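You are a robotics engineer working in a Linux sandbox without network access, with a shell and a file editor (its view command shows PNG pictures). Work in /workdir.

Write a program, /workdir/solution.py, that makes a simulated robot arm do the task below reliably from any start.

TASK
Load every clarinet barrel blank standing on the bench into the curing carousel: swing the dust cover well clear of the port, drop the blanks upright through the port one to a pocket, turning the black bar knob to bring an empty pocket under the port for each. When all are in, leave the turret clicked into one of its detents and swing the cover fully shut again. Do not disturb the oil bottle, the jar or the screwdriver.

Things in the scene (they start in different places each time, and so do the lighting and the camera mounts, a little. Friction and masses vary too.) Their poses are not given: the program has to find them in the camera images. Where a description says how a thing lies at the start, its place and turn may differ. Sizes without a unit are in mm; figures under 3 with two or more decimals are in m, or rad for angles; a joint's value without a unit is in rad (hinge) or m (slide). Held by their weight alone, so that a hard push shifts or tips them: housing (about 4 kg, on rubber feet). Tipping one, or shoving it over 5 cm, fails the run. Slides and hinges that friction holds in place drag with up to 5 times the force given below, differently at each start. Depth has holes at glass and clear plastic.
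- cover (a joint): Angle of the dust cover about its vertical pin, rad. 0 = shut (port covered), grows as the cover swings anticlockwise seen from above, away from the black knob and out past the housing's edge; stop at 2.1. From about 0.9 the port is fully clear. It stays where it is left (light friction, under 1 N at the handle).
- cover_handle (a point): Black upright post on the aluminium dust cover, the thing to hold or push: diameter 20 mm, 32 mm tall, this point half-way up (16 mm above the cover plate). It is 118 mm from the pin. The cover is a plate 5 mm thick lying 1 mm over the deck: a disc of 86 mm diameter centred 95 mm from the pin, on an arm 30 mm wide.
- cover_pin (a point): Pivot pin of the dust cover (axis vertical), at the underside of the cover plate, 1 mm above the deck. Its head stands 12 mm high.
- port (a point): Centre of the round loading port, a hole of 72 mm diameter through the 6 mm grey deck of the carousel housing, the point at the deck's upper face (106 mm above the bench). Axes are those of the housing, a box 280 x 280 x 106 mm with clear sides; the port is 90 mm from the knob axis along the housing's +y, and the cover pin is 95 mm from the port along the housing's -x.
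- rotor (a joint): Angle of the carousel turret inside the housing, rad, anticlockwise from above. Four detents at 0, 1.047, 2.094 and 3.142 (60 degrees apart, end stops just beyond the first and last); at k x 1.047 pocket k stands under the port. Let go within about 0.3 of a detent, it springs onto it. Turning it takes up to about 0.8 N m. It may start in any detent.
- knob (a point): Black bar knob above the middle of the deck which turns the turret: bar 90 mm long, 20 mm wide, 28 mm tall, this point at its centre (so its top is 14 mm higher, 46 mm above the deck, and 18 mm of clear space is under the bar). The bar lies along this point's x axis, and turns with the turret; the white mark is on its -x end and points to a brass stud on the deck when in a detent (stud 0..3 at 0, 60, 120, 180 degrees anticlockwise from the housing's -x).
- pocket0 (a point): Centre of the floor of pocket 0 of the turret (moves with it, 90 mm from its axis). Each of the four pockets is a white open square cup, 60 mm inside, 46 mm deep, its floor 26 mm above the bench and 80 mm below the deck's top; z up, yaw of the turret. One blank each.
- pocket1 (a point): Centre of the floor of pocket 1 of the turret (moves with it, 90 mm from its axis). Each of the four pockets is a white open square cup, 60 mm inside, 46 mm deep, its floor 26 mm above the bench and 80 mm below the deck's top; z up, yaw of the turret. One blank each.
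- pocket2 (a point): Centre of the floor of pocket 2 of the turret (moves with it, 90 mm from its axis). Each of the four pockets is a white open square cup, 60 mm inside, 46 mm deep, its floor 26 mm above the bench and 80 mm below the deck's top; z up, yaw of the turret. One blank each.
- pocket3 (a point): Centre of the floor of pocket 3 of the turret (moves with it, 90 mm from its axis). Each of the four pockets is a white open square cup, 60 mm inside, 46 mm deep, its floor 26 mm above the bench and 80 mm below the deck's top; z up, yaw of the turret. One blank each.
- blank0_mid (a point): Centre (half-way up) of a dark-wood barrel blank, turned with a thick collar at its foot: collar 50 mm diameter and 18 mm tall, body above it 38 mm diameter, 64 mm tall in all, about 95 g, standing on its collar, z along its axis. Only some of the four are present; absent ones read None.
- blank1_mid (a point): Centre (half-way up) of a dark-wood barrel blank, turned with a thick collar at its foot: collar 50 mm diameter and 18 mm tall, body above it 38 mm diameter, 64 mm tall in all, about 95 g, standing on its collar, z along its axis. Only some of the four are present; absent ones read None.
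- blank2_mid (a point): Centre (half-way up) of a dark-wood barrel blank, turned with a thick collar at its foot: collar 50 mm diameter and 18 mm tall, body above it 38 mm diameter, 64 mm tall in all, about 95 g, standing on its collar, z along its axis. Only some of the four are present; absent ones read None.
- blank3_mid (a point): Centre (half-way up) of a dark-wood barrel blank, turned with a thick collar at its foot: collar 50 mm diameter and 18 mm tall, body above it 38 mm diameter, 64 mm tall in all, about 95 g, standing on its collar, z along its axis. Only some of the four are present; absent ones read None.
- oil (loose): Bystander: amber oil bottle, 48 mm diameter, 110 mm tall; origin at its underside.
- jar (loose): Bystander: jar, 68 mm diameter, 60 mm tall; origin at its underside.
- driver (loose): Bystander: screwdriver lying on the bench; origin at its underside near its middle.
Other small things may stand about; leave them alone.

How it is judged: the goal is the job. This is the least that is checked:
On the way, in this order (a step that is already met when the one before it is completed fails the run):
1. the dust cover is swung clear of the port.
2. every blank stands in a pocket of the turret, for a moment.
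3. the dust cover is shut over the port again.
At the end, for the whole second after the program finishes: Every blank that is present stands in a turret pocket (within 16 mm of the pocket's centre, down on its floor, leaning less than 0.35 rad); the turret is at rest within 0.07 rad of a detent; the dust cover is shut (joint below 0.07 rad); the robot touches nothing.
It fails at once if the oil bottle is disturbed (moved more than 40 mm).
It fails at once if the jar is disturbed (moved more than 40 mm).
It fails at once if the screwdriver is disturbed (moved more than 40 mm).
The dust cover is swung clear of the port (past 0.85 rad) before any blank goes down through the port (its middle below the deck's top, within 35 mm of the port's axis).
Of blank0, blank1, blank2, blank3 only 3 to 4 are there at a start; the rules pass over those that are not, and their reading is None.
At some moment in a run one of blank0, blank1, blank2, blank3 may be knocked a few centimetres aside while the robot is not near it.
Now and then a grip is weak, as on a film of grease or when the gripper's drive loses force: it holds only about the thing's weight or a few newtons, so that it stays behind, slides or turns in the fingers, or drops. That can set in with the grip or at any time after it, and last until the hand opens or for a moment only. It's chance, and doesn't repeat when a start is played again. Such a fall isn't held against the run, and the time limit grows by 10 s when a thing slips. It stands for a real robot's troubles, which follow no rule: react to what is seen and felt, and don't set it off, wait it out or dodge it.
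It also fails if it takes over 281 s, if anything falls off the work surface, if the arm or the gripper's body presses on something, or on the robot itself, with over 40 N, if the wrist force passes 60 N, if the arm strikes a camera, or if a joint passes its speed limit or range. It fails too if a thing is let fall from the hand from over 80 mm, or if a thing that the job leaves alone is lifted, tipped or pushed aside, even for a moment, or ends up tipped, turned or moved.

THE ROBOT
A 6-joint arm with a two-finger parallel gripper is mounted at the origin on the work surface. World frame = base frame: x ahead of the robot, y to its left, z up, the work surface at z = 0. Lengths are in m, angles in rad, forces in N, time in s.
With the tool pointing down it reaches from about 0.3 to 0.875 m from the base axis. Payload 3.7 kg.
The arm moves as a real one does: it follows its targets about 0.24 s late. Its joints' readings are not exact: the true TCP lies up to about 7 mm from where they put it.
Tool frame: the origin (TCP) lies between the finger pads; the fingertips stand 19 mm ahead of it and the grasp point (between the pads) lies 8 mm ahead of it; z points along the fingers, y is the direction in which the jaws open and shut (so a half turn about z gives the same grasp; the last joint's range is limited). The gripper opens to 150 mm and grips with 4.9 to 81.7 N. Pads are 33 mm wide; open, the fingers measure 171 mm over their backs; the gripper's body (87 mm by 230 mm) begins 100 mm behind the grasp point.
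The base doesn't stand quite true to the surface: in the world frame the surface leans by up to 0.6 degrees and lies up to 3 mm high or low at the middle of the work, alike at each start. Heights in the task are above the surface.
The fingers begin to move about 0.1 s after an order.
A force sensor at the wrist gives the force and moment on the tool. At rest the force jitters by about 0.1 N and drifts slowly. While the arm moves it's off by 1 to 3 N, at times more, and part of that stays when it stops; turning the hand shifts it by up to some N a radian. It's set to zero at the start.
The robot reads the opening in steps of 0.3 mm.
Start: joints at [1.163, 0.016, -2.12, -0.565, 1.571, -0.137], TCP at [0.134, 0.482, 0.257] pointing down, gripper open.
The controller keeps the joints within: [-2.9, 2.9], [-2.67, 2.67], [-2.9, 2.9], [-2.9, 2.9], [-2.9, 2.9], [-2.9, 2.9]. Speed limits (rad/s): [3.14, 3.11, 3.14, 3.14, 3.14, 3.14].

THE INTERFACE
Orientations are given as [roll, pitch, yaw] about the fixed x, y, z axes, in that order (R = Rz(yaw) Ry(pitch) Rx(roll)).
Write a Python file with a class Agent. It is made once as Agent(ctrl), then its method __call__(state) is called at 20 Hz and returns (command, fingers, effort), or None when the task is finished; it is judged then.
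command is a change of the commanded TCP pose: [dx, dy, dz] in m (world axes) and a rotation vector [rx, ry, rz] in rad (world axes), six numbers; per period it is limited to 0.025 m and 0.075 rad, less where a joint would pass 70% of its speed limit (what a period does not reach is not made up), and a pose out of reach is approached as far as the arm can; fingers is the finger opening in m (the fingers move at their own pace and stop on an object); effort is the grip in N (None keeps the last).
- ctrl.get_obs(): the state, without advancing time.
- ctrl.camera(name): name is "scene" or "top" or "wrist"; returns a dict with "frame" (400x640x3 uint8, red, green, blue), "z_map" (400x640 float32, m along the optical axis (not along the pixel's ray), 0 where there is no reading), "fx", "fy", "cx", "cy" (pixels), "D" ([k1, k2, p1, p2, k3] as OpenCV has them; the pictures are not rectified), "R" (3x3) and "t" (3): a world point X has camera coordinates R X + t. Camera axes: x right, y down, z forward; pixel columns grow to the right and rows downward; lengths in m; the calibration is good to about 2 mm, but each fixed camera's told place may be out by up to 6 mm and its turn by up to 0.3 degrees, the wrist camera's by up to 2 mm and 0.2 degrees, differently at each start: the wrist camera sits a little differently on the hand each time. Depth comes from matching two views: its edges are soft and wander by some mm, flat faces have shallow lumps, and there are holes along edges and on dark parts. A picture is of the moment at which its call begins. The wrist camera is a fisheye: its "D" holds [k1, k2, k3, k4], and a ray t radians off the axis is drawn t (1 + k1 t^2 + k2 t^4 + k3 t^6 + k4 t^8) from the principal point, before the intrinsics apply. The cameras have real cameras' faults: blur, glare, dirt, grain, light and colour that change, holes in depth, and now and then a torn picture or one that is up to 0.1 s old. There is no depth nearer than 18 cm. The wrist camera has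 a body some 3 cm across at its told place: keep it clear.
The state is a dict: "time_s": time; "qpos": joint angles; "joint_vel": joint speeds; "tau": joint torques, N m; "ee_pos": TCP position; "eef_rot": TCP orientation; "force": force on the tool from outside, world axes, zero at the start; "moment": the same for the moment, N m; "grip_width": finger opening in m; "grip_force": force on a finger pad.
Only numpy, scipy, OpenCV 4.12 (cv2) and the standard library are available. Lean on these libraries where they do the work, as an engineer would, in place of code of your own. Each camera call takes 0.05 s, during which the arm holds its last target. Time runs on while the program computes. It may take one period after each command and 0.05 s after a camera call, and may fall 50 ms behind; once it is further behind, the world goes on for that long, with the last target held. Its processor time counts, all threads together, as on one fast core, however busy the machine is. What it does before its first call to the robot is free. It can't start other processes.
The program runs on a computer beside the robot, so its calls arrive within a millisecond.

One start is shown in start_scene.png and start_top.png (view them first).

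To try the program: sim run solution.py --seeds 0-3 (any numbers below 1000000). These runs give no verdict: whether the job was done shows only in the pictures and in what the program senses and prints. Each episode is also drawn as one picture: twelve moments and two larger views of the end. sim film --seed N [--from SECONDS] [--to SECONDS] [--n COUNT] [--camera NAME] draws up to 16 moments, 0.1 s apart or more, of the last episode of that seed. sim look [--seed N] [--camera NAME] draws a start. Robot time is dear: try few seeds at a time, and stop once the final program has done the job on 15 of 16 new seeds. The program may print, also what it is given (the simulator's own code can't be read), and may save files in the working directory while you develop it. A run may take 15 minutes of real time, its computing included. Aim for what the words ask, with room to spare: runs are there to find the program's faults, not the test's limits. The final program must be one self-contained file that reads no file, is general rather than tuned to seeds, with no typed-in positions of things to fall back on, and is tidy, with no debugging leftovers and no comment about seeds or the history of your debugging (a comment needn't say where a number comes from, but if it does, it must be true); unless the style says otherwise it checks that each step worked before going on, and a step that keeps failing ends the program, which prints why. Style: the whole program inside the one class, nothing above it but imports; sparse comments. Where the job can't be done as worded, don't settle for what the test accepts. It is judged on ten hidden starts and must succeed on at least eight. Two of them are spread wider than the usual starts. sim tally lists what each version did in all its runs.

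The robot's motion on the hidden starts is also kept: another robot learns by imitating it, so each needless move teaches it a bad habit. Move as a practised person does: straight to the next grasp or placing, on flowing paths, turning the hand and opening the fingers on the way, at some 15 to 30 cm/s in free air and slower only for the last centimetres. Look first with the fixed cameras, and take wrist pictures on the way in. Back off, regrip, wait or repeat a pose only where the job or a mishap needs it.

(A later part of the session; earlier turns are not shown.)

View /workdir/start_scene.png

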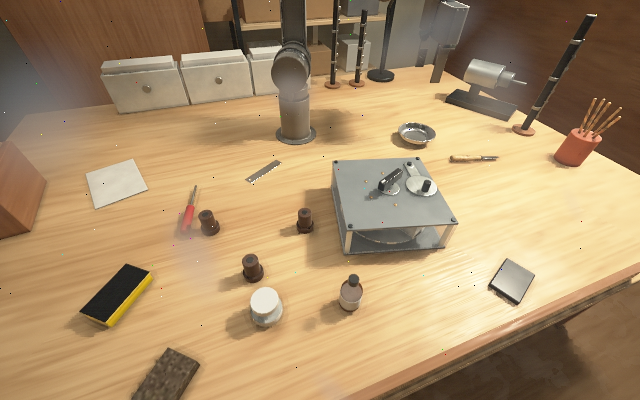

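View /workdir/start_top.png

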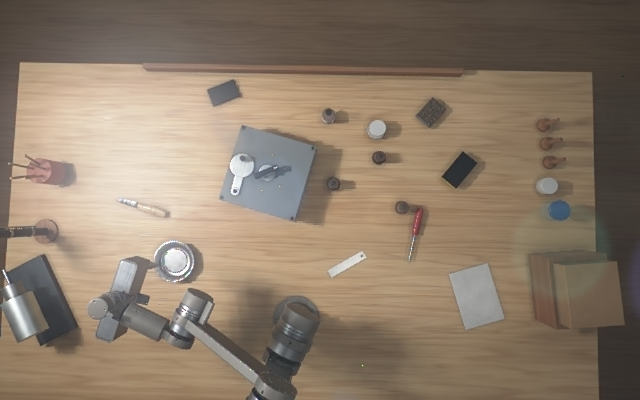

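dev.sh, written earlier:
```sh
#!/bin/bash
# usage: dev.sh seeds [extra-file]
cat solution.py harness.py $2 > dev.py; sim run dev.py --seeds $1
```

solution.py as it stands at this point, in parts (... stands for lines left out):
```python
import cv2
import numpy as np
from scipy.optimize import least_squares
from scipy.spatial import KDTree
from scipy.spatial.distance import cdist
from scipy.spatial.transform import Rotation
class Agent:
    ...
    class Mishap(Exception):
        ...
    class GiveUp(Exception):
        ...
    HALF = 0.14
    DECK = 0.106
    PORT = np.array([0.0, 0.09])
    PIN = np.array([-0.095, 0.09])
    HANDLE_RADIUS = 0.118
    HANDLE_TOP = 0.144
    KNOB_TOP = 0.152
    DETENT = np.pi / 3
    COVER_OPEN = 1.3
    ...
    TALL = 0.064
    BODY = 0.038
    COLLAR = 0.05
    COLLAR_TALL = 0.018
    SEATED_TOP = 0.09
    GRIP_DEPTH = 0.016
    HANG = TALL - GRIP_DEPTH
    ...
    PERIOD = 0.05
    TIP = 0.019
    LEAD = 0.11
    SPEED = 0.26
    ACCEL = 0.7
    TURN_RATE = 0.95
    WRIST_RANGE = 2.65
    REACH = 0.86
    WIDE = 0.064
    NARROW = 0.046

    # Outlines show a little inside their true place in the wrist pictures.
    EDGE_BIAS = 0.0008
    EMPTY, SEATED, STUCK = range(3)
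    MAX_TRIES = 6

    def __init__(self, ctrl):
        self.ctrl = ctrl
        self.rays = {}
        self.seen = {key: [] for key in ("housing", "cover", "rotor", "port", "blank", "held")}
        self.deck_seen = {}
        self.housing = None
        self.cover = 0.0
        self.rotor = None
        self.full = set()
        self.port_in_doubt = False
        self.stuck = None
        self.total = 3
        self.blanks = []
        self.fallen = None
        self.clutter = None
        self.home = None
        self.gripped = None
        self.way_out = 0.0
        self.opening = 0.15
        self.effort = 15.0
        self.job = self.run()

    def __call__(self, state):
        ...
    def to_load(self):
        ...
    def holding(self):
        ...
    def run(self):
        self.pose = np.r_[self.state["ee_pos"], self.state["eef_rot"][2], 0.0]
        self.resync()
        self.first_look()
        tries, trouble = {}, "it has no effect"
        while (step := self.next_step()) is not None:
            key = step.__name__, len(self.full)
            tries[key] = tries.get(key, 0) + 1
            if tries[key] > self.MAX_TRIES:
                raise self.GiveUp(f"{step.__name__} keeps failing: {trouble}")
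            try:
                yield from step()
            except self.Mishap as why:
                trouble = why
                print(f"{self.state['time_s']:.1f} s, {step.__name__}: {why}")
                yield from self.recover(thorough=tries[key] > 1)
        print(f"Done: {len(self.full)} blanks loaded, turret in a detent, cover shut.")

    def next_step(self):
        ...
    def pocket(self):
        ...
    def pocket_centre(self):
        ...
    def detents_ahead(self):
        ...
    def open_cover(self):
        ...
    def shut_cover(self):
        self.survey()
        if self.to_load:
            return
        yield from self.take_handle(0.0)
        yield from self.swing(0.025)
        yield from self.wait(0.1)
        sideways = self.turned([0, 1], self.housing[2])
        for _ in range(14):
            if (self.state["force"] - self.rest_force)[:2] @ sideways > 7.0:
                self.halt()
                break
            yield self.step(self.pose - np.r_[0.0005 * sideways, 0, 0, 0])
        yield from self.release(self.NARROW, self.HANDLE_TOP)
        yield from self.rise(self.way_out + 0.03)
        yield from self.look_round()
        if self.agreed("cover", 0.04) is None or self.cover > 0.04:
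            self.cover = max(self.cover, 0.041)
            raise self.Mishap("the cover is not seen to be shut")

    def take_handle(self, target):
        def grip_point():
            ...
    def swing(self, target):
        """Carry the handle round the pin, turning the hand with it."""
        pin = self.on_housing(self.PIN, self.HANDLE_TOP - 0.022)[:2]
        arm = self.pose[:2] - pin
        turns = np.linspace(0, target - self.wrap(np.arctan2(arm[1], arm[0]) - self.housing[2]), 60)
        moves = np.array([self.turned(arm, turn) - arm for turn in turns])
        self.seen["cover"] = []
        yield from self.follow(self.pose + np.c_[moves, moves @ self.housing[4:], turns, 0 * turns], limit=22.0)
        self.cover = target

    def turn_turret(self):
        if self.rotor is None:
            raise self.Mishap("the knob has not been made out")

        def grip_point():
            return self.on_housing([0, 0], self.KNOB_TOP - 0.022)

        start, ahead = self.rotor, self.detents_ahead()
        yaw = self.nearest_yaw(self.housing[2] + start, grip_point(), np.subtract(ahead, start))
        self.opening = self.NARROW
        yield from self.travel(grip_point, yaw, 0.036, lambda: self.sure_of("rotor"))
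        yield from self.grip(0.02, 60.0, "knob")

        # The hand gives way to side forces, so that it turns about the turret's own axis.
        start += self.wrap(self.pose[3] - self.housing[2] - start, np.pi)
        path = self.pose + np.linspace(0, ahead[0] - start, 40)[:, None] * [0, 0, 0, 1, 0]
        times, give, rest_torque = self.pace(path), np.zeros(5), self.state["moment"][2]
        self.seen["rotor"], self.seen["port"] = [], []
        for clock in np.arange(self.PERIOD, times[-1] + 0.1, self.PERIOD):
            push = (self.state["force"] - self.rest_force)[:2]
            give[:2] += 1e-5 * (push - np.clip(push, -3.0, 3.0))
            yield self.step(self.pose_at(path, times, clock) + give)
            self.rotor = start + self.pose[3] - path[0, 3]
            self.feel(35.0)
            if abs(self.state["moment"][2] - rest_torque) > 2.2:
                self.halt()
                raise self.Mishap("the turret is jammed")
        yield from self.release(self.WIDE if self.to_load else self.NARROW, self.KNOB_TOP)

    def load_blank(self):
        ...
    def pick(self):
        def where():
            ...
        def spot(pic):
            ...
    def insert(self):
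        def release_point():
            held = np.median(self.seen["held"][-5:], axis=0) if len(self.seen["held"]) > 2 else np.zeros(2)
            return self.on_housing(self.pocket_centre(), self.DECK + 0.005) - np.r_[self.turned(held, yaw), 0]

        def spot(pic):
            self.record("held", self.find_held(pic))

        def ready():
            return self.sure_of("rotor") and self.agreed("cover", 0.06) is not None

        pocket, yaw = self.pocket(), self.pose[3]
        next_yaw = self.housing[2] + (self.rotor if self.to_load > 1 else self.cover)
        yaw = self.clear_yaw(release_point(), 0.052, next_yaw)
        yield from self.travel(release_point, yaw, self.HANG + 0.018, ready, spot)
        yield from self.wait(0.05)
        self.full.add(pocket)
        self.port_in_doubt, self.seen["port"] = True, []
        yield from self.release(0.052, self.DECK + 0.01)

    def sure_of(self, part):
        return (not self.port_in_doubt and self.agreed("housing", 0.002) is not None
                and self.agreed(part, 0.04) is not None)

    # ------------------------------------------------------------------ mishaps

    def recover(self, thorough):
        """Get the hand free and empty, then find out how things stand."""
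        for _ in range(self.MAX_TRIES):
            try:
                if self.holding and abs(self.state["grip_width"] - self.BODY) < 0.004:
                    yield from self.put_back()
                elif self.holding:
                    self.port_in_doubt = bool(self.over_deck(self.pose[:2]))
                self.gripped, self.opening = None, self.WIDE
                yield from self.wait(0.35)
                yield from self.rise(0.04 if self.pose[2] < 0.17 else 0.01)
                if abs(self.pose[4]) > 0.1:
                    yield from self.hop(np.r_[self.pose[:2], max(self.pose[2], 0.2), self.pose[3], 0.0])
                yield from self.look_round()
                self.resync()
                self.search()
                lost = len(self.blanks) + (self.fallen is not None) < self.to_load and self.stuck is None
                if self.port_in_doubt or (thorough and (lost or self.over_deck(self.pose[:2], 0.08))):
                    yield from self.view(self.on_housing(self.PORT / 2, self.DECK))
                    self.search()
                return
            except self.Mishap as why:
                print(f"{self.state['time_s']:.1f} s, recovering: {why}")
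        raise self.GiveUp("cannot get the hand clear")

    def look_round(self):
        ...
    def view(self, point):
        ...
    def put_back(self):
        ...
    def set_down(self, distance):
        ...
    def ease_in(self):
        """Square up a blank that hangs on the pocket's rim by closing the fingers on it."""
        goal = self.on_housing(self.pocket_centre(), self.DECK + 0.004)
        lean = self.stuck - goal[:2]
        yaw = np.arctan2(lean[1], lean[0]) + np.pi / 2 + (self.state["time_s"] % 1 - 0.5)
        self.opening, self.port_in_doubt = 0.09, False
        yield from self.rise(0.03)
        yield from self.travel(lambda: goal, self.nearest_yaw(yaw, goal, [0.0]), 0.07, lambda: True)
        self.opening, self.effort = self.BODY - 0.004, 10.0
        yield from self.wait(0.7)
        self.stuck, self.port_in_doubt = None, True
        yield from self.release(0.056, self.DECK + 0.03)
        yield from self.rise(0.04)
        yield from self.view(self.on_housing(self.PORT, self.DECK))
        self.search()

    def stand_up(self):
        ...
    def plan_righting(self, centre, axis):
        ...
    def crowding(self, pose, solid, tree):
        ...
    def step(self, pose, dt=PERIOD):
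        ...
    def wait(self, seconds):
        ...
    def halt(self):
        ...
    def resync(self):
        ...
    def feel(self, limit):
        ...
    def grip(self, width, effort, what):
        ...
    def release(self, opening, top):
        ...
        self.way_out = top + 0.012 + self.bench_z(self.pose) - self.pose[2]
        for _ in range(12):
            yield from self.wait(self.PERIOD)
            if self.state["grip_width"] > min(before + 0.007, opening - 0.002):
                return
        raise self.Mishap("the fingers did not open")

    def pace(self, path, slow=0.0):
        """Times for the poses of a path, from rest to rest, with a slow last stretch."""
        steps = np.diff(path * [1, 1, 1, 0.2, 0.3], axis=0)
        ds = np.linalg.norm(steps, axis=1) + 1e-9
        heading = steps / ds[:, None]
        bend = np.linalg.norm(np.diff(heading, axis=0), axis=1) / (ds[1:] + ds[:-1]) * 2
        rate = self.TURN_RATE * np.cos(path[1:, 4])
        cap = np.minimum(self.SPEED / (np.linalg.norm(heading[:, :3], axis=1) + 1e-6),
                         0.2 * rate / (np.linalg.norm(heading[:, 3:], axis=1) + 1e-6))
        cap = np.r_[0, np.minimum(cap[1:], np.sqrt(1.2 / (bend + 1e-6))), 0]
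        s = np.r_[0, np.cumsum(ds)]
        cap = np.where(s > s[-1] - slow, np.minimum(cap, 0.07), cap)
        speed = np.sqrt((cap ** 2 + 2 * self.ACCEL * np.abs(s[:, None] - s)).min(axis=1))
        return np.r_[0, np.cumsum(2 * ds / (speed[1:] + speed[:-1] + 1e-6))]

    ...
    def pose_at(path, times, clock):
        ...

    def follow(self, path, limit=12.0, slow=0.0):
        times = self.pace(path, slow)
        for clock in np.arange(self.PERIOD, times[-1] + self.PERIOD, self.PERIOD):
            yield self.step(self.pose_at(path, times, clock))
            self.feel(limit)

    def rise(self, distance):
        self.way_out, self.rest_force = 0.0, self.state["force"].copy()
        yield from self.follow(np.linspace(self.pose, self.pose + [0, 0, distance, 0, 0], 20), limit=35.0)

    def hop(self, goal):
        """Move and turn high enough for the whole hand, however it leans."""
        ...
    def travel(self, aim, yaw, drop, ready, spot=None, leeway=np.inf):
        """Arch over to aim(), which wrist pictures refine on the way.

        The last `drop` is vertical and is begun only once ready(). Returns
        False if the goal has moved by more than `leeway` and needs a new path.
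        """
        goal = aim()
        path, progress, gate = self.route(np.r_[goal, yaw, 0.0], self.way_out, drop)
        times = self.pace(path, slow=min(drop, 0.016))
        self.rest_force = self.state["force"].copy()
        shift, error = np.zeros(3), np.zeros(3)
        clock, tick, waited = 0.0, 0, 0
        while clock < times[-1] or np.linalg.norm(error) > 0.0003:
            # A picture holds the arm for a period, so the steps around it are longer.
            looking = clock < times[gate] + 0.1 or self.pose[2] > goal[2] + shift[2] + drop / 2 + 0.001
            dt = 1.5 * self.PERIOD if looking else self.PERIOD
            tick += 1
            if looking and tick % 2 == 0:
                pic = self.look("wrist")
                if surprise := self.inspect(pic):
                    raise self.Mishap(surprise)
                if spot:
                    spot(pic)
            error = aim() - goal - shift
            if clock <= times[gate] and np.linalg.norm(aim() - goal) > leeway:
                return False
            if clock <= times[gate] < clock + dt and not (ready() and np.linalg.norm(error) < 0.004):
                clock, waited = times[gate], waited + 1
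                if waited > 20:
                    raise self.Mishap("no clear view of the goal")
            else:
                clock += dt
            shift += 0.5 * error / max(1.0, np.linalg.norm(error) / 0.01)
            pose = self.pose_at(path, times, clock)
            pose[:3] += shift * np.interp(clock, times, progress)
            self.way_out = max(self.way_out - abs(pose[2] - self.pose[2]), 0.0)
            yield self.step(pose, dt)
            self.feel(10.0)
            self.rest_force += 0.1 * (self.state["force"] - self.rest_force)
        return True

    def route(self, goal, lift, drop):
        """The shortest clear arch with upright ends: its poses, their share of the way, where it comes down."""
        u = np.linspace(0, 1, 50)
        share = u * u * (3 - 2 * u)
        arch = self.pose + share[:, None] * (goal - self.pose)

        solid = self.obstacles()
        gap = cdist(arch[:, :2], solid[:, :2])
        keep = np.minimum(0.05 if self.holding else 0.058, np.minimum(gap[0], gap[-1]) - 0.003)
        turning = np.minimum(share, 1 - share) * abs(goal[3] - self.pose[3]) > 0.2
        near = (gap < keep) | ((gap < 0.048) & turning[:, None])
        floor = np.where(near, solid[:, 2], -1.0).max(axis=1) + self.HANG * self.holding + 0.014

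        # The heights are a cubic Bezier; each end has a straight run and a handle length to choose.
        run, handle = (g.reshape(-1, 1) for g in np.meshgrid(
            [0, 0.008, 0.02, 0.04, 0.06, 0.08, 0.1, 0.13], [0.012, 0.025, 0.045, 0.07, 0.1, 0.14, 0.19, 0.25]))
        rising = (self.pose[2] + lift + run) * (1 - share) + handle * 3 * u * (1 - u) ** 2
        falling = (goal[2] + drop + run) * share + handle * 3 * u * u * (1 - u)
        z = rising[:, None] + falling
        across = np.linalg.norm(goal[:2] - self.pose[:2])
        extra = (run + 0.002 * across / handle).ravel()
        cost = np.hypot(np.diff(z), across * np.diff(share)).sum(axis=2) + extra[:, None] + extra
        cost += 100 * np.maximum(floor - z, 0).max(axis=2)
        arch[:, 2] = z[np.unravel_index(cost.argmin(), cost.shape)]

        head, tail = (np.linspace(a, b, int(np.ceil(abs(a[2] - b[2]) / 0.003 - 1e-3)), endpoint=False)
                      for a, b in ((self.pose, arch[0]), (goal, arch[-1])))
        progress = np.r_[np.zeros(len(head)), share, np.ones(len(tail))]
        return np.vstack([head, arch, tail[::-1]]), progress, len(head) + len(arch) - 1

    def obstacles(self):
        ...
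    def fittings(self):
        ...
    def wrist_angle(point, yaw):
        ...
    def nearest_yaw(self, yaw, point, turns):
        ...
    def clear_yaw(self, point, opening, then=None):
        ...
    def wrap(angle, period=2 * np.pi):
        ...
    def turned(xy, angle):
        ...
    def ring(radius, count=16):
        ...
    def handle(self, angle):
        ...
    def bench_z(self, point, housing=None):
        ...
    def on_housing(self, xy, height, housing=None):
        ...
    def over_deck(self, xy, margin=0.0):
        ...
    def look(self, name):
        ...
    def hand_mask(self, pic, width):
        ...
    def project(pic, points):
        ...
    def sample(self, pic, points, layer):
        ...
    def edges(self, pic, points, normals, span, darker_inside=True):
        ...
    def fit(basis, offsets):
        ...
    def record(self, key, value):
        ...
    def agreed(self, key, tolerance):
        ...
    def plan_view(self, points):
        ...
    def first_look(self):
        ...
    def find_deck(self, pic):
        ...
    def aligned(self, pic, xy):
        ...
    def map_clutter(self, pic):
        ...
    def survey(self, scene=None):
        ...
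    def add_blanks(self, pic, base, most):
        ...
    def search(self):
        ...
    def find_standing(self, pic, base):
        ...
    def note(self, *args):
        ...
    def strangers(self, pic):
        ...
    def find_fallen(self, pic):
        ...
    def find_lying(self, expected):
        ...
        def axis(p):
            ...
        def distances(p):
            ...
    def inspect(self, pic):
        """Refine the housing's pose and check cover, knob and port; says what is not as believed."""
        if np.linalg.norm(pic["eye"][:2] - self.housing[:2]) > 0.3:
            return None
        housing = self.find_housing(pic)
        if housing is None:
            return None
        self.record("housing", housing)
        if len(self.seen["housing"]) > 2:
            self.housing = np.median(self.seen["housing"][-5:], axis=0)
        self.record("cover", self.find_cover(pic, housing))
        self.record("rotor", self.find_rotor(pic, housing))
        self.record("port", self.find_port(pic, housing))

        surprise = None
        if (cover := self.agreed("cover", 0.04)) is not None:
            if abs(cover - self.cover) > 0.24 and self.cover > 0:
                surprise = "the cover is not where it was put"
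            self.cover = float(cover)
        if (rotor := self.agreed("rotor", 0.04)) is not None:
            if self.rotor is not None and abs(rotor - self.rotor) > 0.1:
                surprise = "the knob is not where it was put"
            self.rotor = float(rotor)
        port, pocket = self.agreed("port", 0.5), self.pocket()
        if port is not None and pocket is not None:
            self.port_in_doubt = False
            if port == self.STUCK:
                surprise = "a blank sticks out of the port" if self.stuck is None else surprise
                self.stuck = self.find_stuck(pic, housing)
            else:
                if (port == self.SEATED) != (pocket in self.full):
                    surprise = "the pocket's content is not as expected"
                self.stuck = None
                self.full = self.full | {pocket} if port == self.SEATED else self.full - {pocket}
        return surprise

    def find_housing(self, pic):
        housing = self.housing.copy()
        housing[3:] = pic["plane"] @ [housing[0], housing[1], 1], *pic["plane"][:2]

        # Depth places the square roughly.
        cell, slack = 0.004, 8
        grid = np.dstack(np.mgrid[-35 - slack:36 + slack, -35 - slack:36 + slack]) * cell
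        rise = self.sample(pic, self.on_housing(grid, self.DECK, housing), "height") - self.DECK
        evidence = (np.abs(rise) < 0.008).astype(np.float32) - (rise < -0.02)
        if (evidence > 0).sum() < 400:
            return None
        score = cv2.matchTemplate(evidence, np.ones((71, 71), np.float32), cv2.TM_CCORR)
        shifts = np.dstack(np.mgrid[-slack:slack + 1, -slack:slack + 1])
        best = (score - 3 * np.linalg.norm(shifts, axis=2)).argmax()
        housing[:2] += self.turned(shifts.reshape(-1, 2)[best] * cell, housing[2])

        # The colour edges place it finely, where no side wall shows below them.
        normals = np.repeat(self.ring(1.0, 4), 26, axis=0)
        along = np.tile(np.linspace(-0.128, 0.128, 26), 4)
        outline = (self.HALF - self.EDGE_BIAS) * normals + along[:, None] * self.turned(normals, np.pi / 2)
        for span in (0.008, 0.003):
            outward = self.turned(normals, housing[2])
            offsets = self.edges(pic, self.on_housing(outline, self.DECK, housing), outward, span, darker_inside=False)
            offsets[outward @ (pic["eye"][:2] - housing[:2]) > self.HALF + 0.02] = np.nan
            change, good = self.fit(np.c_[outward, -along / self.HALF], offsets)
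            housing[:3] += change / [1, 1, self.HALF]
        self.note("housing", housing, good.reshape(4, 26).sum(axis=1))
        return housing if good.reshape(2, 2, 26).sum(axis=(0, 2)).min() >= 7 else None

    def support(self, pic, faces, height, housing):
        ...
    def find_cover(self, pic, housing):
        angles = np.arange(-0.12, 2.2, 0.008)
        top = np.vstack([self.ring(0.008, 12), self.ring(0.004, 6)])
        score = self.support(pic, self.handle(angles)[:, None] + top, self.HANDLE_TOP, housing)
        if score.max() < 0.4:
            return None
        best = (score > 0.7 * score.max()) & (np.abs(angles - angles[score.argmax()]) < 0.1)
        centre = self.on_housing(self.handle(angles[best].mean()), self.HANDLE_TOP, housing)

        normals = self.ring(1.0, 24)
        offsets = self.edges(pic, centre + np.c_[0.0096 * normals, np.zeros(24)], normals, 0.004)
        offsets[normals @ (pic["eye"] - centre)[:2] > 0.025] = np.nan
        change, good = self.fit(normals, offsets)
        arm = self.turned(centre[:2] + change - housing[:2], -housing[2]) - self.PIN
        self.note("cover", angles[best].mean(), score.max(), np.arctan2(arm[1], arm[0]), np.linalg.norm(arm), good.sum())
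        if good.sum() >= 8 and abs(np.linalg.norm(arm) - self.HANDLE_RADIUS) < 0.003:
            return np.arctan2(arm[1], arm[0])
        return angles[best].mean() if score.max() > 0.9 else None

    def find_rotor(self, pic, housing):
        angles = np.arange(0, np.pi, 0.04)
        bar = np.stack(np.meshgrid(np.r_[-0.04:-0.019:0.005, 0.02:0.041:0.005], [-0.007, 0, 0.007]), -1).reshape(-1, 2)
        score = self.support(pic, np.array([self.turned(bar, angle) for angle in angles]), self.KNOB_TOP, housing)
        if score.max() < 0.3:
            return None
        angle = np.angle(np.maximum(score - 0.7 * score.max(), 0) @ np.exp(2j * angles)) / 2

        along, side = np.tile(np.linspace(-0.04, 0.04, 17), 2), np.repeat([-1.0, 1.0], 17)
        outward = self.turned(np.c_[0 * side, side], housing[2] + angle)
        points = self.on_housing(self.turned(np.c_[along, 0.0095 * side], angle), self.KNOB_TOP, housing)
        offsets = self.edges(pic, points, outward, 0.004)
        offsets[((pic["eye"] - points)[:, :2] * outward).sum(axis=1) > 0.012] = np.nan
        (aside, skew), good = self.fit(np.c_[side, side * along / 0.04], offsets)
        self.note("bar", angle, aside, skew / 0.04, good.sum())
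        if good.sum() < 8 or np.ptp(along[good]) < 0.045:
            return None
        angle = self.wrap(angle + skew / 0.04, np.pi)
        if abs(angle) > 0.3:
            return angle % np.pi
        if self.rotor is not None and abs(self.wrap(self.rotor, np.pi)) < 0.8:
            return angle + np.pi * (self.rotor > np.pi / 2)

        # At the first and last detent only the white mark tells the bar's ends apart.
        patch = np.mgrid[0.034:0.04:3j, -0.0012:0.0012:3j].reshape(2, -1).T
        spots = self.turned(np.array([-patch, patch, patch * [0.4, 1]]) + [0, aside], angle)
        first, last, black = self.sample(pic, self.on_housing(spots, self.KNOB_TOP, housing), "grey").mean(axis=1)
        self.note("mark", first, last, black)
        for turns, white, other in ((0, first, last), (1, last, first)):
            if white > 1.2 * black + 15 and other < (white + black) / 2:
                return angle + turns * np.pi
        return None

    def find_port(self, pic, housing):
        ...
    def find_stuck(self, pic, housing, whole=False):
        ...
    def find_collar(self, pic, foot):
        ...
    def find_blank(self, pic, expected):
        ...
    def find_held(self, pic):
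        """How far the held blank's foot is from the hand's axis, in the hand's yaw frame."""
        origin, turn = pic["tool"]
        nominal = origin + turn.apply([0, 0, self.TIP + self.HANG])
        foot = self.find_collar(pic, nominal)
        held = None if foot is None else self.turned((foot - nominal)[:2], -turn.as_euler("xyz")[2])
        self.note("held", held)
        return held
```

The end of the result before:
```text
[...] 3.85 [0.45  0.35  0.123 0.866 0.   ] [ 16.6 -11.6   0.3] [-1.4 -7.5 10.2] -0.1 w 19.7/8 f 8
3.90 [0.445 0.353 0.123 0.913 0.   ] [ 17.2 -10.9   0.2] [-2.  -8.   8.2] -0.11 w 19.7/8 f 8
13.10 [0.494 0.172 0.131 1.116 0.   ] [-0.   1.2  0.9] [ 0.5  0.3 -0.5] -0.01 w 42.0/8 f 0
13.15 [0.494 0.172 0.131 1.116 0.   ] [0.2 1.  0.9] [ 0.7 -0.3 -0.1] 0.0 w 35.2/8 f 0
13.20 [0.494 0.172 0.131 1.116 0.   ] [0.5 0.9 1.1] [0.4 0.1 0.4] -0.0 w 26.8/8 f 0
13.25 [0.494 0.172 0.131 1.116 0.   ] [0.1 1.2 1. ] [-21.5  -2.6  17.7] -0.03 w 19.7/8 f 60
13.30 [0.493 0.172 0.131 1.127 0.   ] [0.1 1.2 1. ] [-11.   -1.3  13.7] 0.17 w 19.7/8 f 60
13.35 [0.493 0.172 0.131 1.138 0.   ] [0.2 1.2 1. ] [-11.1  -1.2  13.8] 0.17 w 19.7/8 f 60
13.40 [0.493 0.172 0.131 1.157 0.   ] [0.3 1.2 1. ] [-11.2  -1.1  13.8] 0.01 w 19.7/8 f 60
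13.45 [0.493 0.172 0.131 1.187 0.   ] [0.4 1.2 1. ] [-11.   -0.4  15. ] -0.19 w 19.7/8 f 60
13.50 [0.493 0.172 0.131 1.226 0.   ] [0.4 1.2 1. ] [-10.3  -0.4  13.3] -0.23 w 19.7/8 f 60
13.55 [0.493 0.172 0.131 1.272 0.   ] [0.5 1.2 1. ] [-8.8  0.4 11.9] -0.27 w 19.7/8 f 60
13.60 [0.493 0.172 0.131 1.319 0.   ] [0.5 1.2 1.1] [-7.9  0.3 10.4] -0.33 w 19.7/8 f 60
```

```bash
cd /workdir; cat > ed.py <<'E'
s=open('solution.py').read()
def rep(a,b):
    global s
    assert s.count(a)==1,(s.count(a),a)
    s=s.replace(a,b)
def between(a,b,new):
    global s
    assert s.count(a)==1,(s.count(a),a)
    i=s.index(a);j=s.index(b,i);s=s[:i]+new+s[j:]
def save(): open('solution.py','w').write(s)
E
python3 - <<'E'
from ed import *
rep("NARROW = 0.046","NARROW = 0.05")
rep("self.clear_yaw(release_point(), 0.052, next_yaw)","self.clear_yaw(release_point(), self.NARROW, next_yaw)")
rep("self.release(0.052,","self.release(self.NARROW,")
rep("        self.home = None\n","        self.home = None\n        self.held = np.zeros(2)\n        self.attempt = 0\n")
rep('''            tries[key] = tries.get(key, 0) + 1
            if tries[key] > self.MAX_TRIES:''','''            self.attempt = tries[key] = tries.get(key, 0) + 1
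            if self.attempt > self.MAX_TRIES:''')
rep("self.recover(thorough=tries[key] > 1)","self.recover()")
rep("def recover(self, thorough):","def recover(self):")
rep("(thorough and (lost","(self.attempt > 1 and (lost")
rep('''np.pi / 2 + (self.state["time_s"] % 1 - 0.5)''','''np.pi / 2 * self.attempt''')
rep('''            held = np.median(self.seen["held"][-5:], axis=0) if len(self.seen["held"]) > 2 else np.zeros(2)
''','')
rep("self.turned(held, yaw), 0]","self.turned(self.held, yaw), 0]")
rep('''            self.record("held", self.find_held(pic))
''','''            self.record("held", self.find_held(pic))
            if len(self.seen["held"]) > 2:
                self.held = np.median(self.seen["held"], axis=0)
''')
rep('''        foot = self.find_collar(pic, nominal)
        held''','''        # Only against the bench does the collar stand out clearly.
        ray = nominal - pic["eye"]
        behind = nominal + np.outer(np.linspace(0, 1, 4), ray * nominal[2] / -ray[2])
        if self.over_deck(behind[:, :2], 0.035).any():
            return None
        foot = self.find_collar(pic, nominal)
        held''')
rep("yield from self.follow(self.pose + np.c_[moves, moves @ self.housing[4:], turns, 0 * turns], limit=22.0)",
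    "yield from self.drive(self.pose + np.c_[moves, moves @ self.housing[4:], turns, 0 * turns])")
between("        # The hand gives way to side","        yield from self.release(self.WIDE if",'''        start += self.wrap(self.pose[3] - self.housing[2] - start, np.pi)
        self.seen["rotor"], self.seen["port"] = [], []
        yield from self.drive(self.pose + np.linspace(0, ahead[0] - start, 40)[:, None] * [0, 0, 0, 1, 0])
        self.rotor = ahead[0]
''')
rep('''    def rise(self, distance):''','''    def drive(self, path):
        """Follow a path while holding part of the housing, giving way so that its hinge sets the axis."""
        times, give, rest_torque = self.pace(path), np.zeros(5), self.state["moment"][2]
        for clock in np.arange(self.PERIOD, times[-1] + 0.1, self.PERIOD):
            push = self.state["force"] - self.rest_force
            give[:3] += 8e-6 * (push - np.clip(push, -3.0, 3.0))
            yield self.step(self.pose_at(path, times, clock) + give)
            self.feel(38.0)
            if abs(self.state["moment"][2] - rest_torque) > 2.2:
                self.halt()
                raise self.Mishap("it is jammed")

    def rise(self, distance):''')
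rep('''        if self.rotor is not None and abs(self.wrap(self.rotor, np.pi)) < 0.8:
''','''        if self.rotor is not None and abs(self.wrap(self.rotor, np.pi)) < 1.1:
''')
rep("good.sum() < 8 or np.ptp(along[good]) < 0.045","good.sum() < 12 or np.ptp(along[good]) < 0.055")
rep("            self.rotor = float(rotor)\n",'''            self.rotor = float(np.median([r for r in self.seen["rotor"][-15:] if abs(r - rotor) < 0.06]))\n''')
rep("> self.HALF + 0.02] = np.nan","> self.HALF + 0.008] = np.nan")
rep("0.0096 * normals","0.0091 * normals")
between('''        if housing is None:
            return None
        self.record("housing"''','''
        surprise = None''','''        if housing is not None:
            self.record("housing", housing)
            if len(self.seen["housing"]) > 2:
                self.housing = np.median(self.seen["housing"][-5:], axis=0)
            self.record("cover", self.find_cover(pic, housing))
            self.record("rotor", self.find_rotor(pic, housing))
            self.record("port", self.find_port(pic, housing))
        elif self.find_port(pic, self.housing) == self.SEATED:
            self.record("port", self.SEATED)
''')
rep('''    def pace(self, path, slow=0.0):
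        """Times for the poses of a path, from rest to rest, with a slow last stretch."""''','''    def pace(self, path, slow=0.0):
        """Times for the poses of a path, from rest to rest, easing off over the last `slow` of it."""''')
rep("cap = np.where(s > s[-1] - slow, np.minimum(cap, 0.07), cap)","cap = np.where(s >= s[-1] - slow, np.minimum(cap, 0.05 + 2 * (s[-1] - s)), cap)")
rep("slow=min(drop, 0.016))","slow=drop)")
rep("0.002 * across / handle","0.0035 * across / handle")
save()
E
./dev.sh 0-1
```

```text
seed 0: ran (48.41 s, 0.46 s of it while the program computed)
  peaks (forces smoothed over 0.04 s; joint_speed as a share of its limit): {'wrist_N': 21.89, 'joint_speed': 0.33}
  printed:
    19.4 s, load_blank: the grip slipped
    34.0 s, load_blank: the grip slipped
    Done: 3 blanks loaded, turret in a detent, cover shut.
    /workdir/logs/r_222814_491_173.pkl open@0.0 load@5.0 turn@11.8 load@15.3 load@20.6 turn@26.3 load@29.8 load@35.2 shut@41.0 end@46.5
seed 1: ran (57.01 s, 0.16 s of it while the program computed)
  peaks (forces smoothed over 0.04 s; joint_speed as a share of its limit): {'wrist_N': 17.65, 'joint_speed': 0.32}
  printed:
    14.2 s, load_blank: the hand bumped into something
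    Done: 3 blanks loaded, turret in a detent, cover shut.
    /workdir/logs/r_222828_618_194.pkl open@0.0 turn@5.1 load@8.8 load@20.1 turn@24.6 load@27.9 turn@35.1 load@38.5 shut@47.0 end@55.4
seed 0 drawn, picture: /workdir/pics/film_17_0.png
seed 1 drawn, picture: /workdir/pics/film_17_1.png
2 run
```

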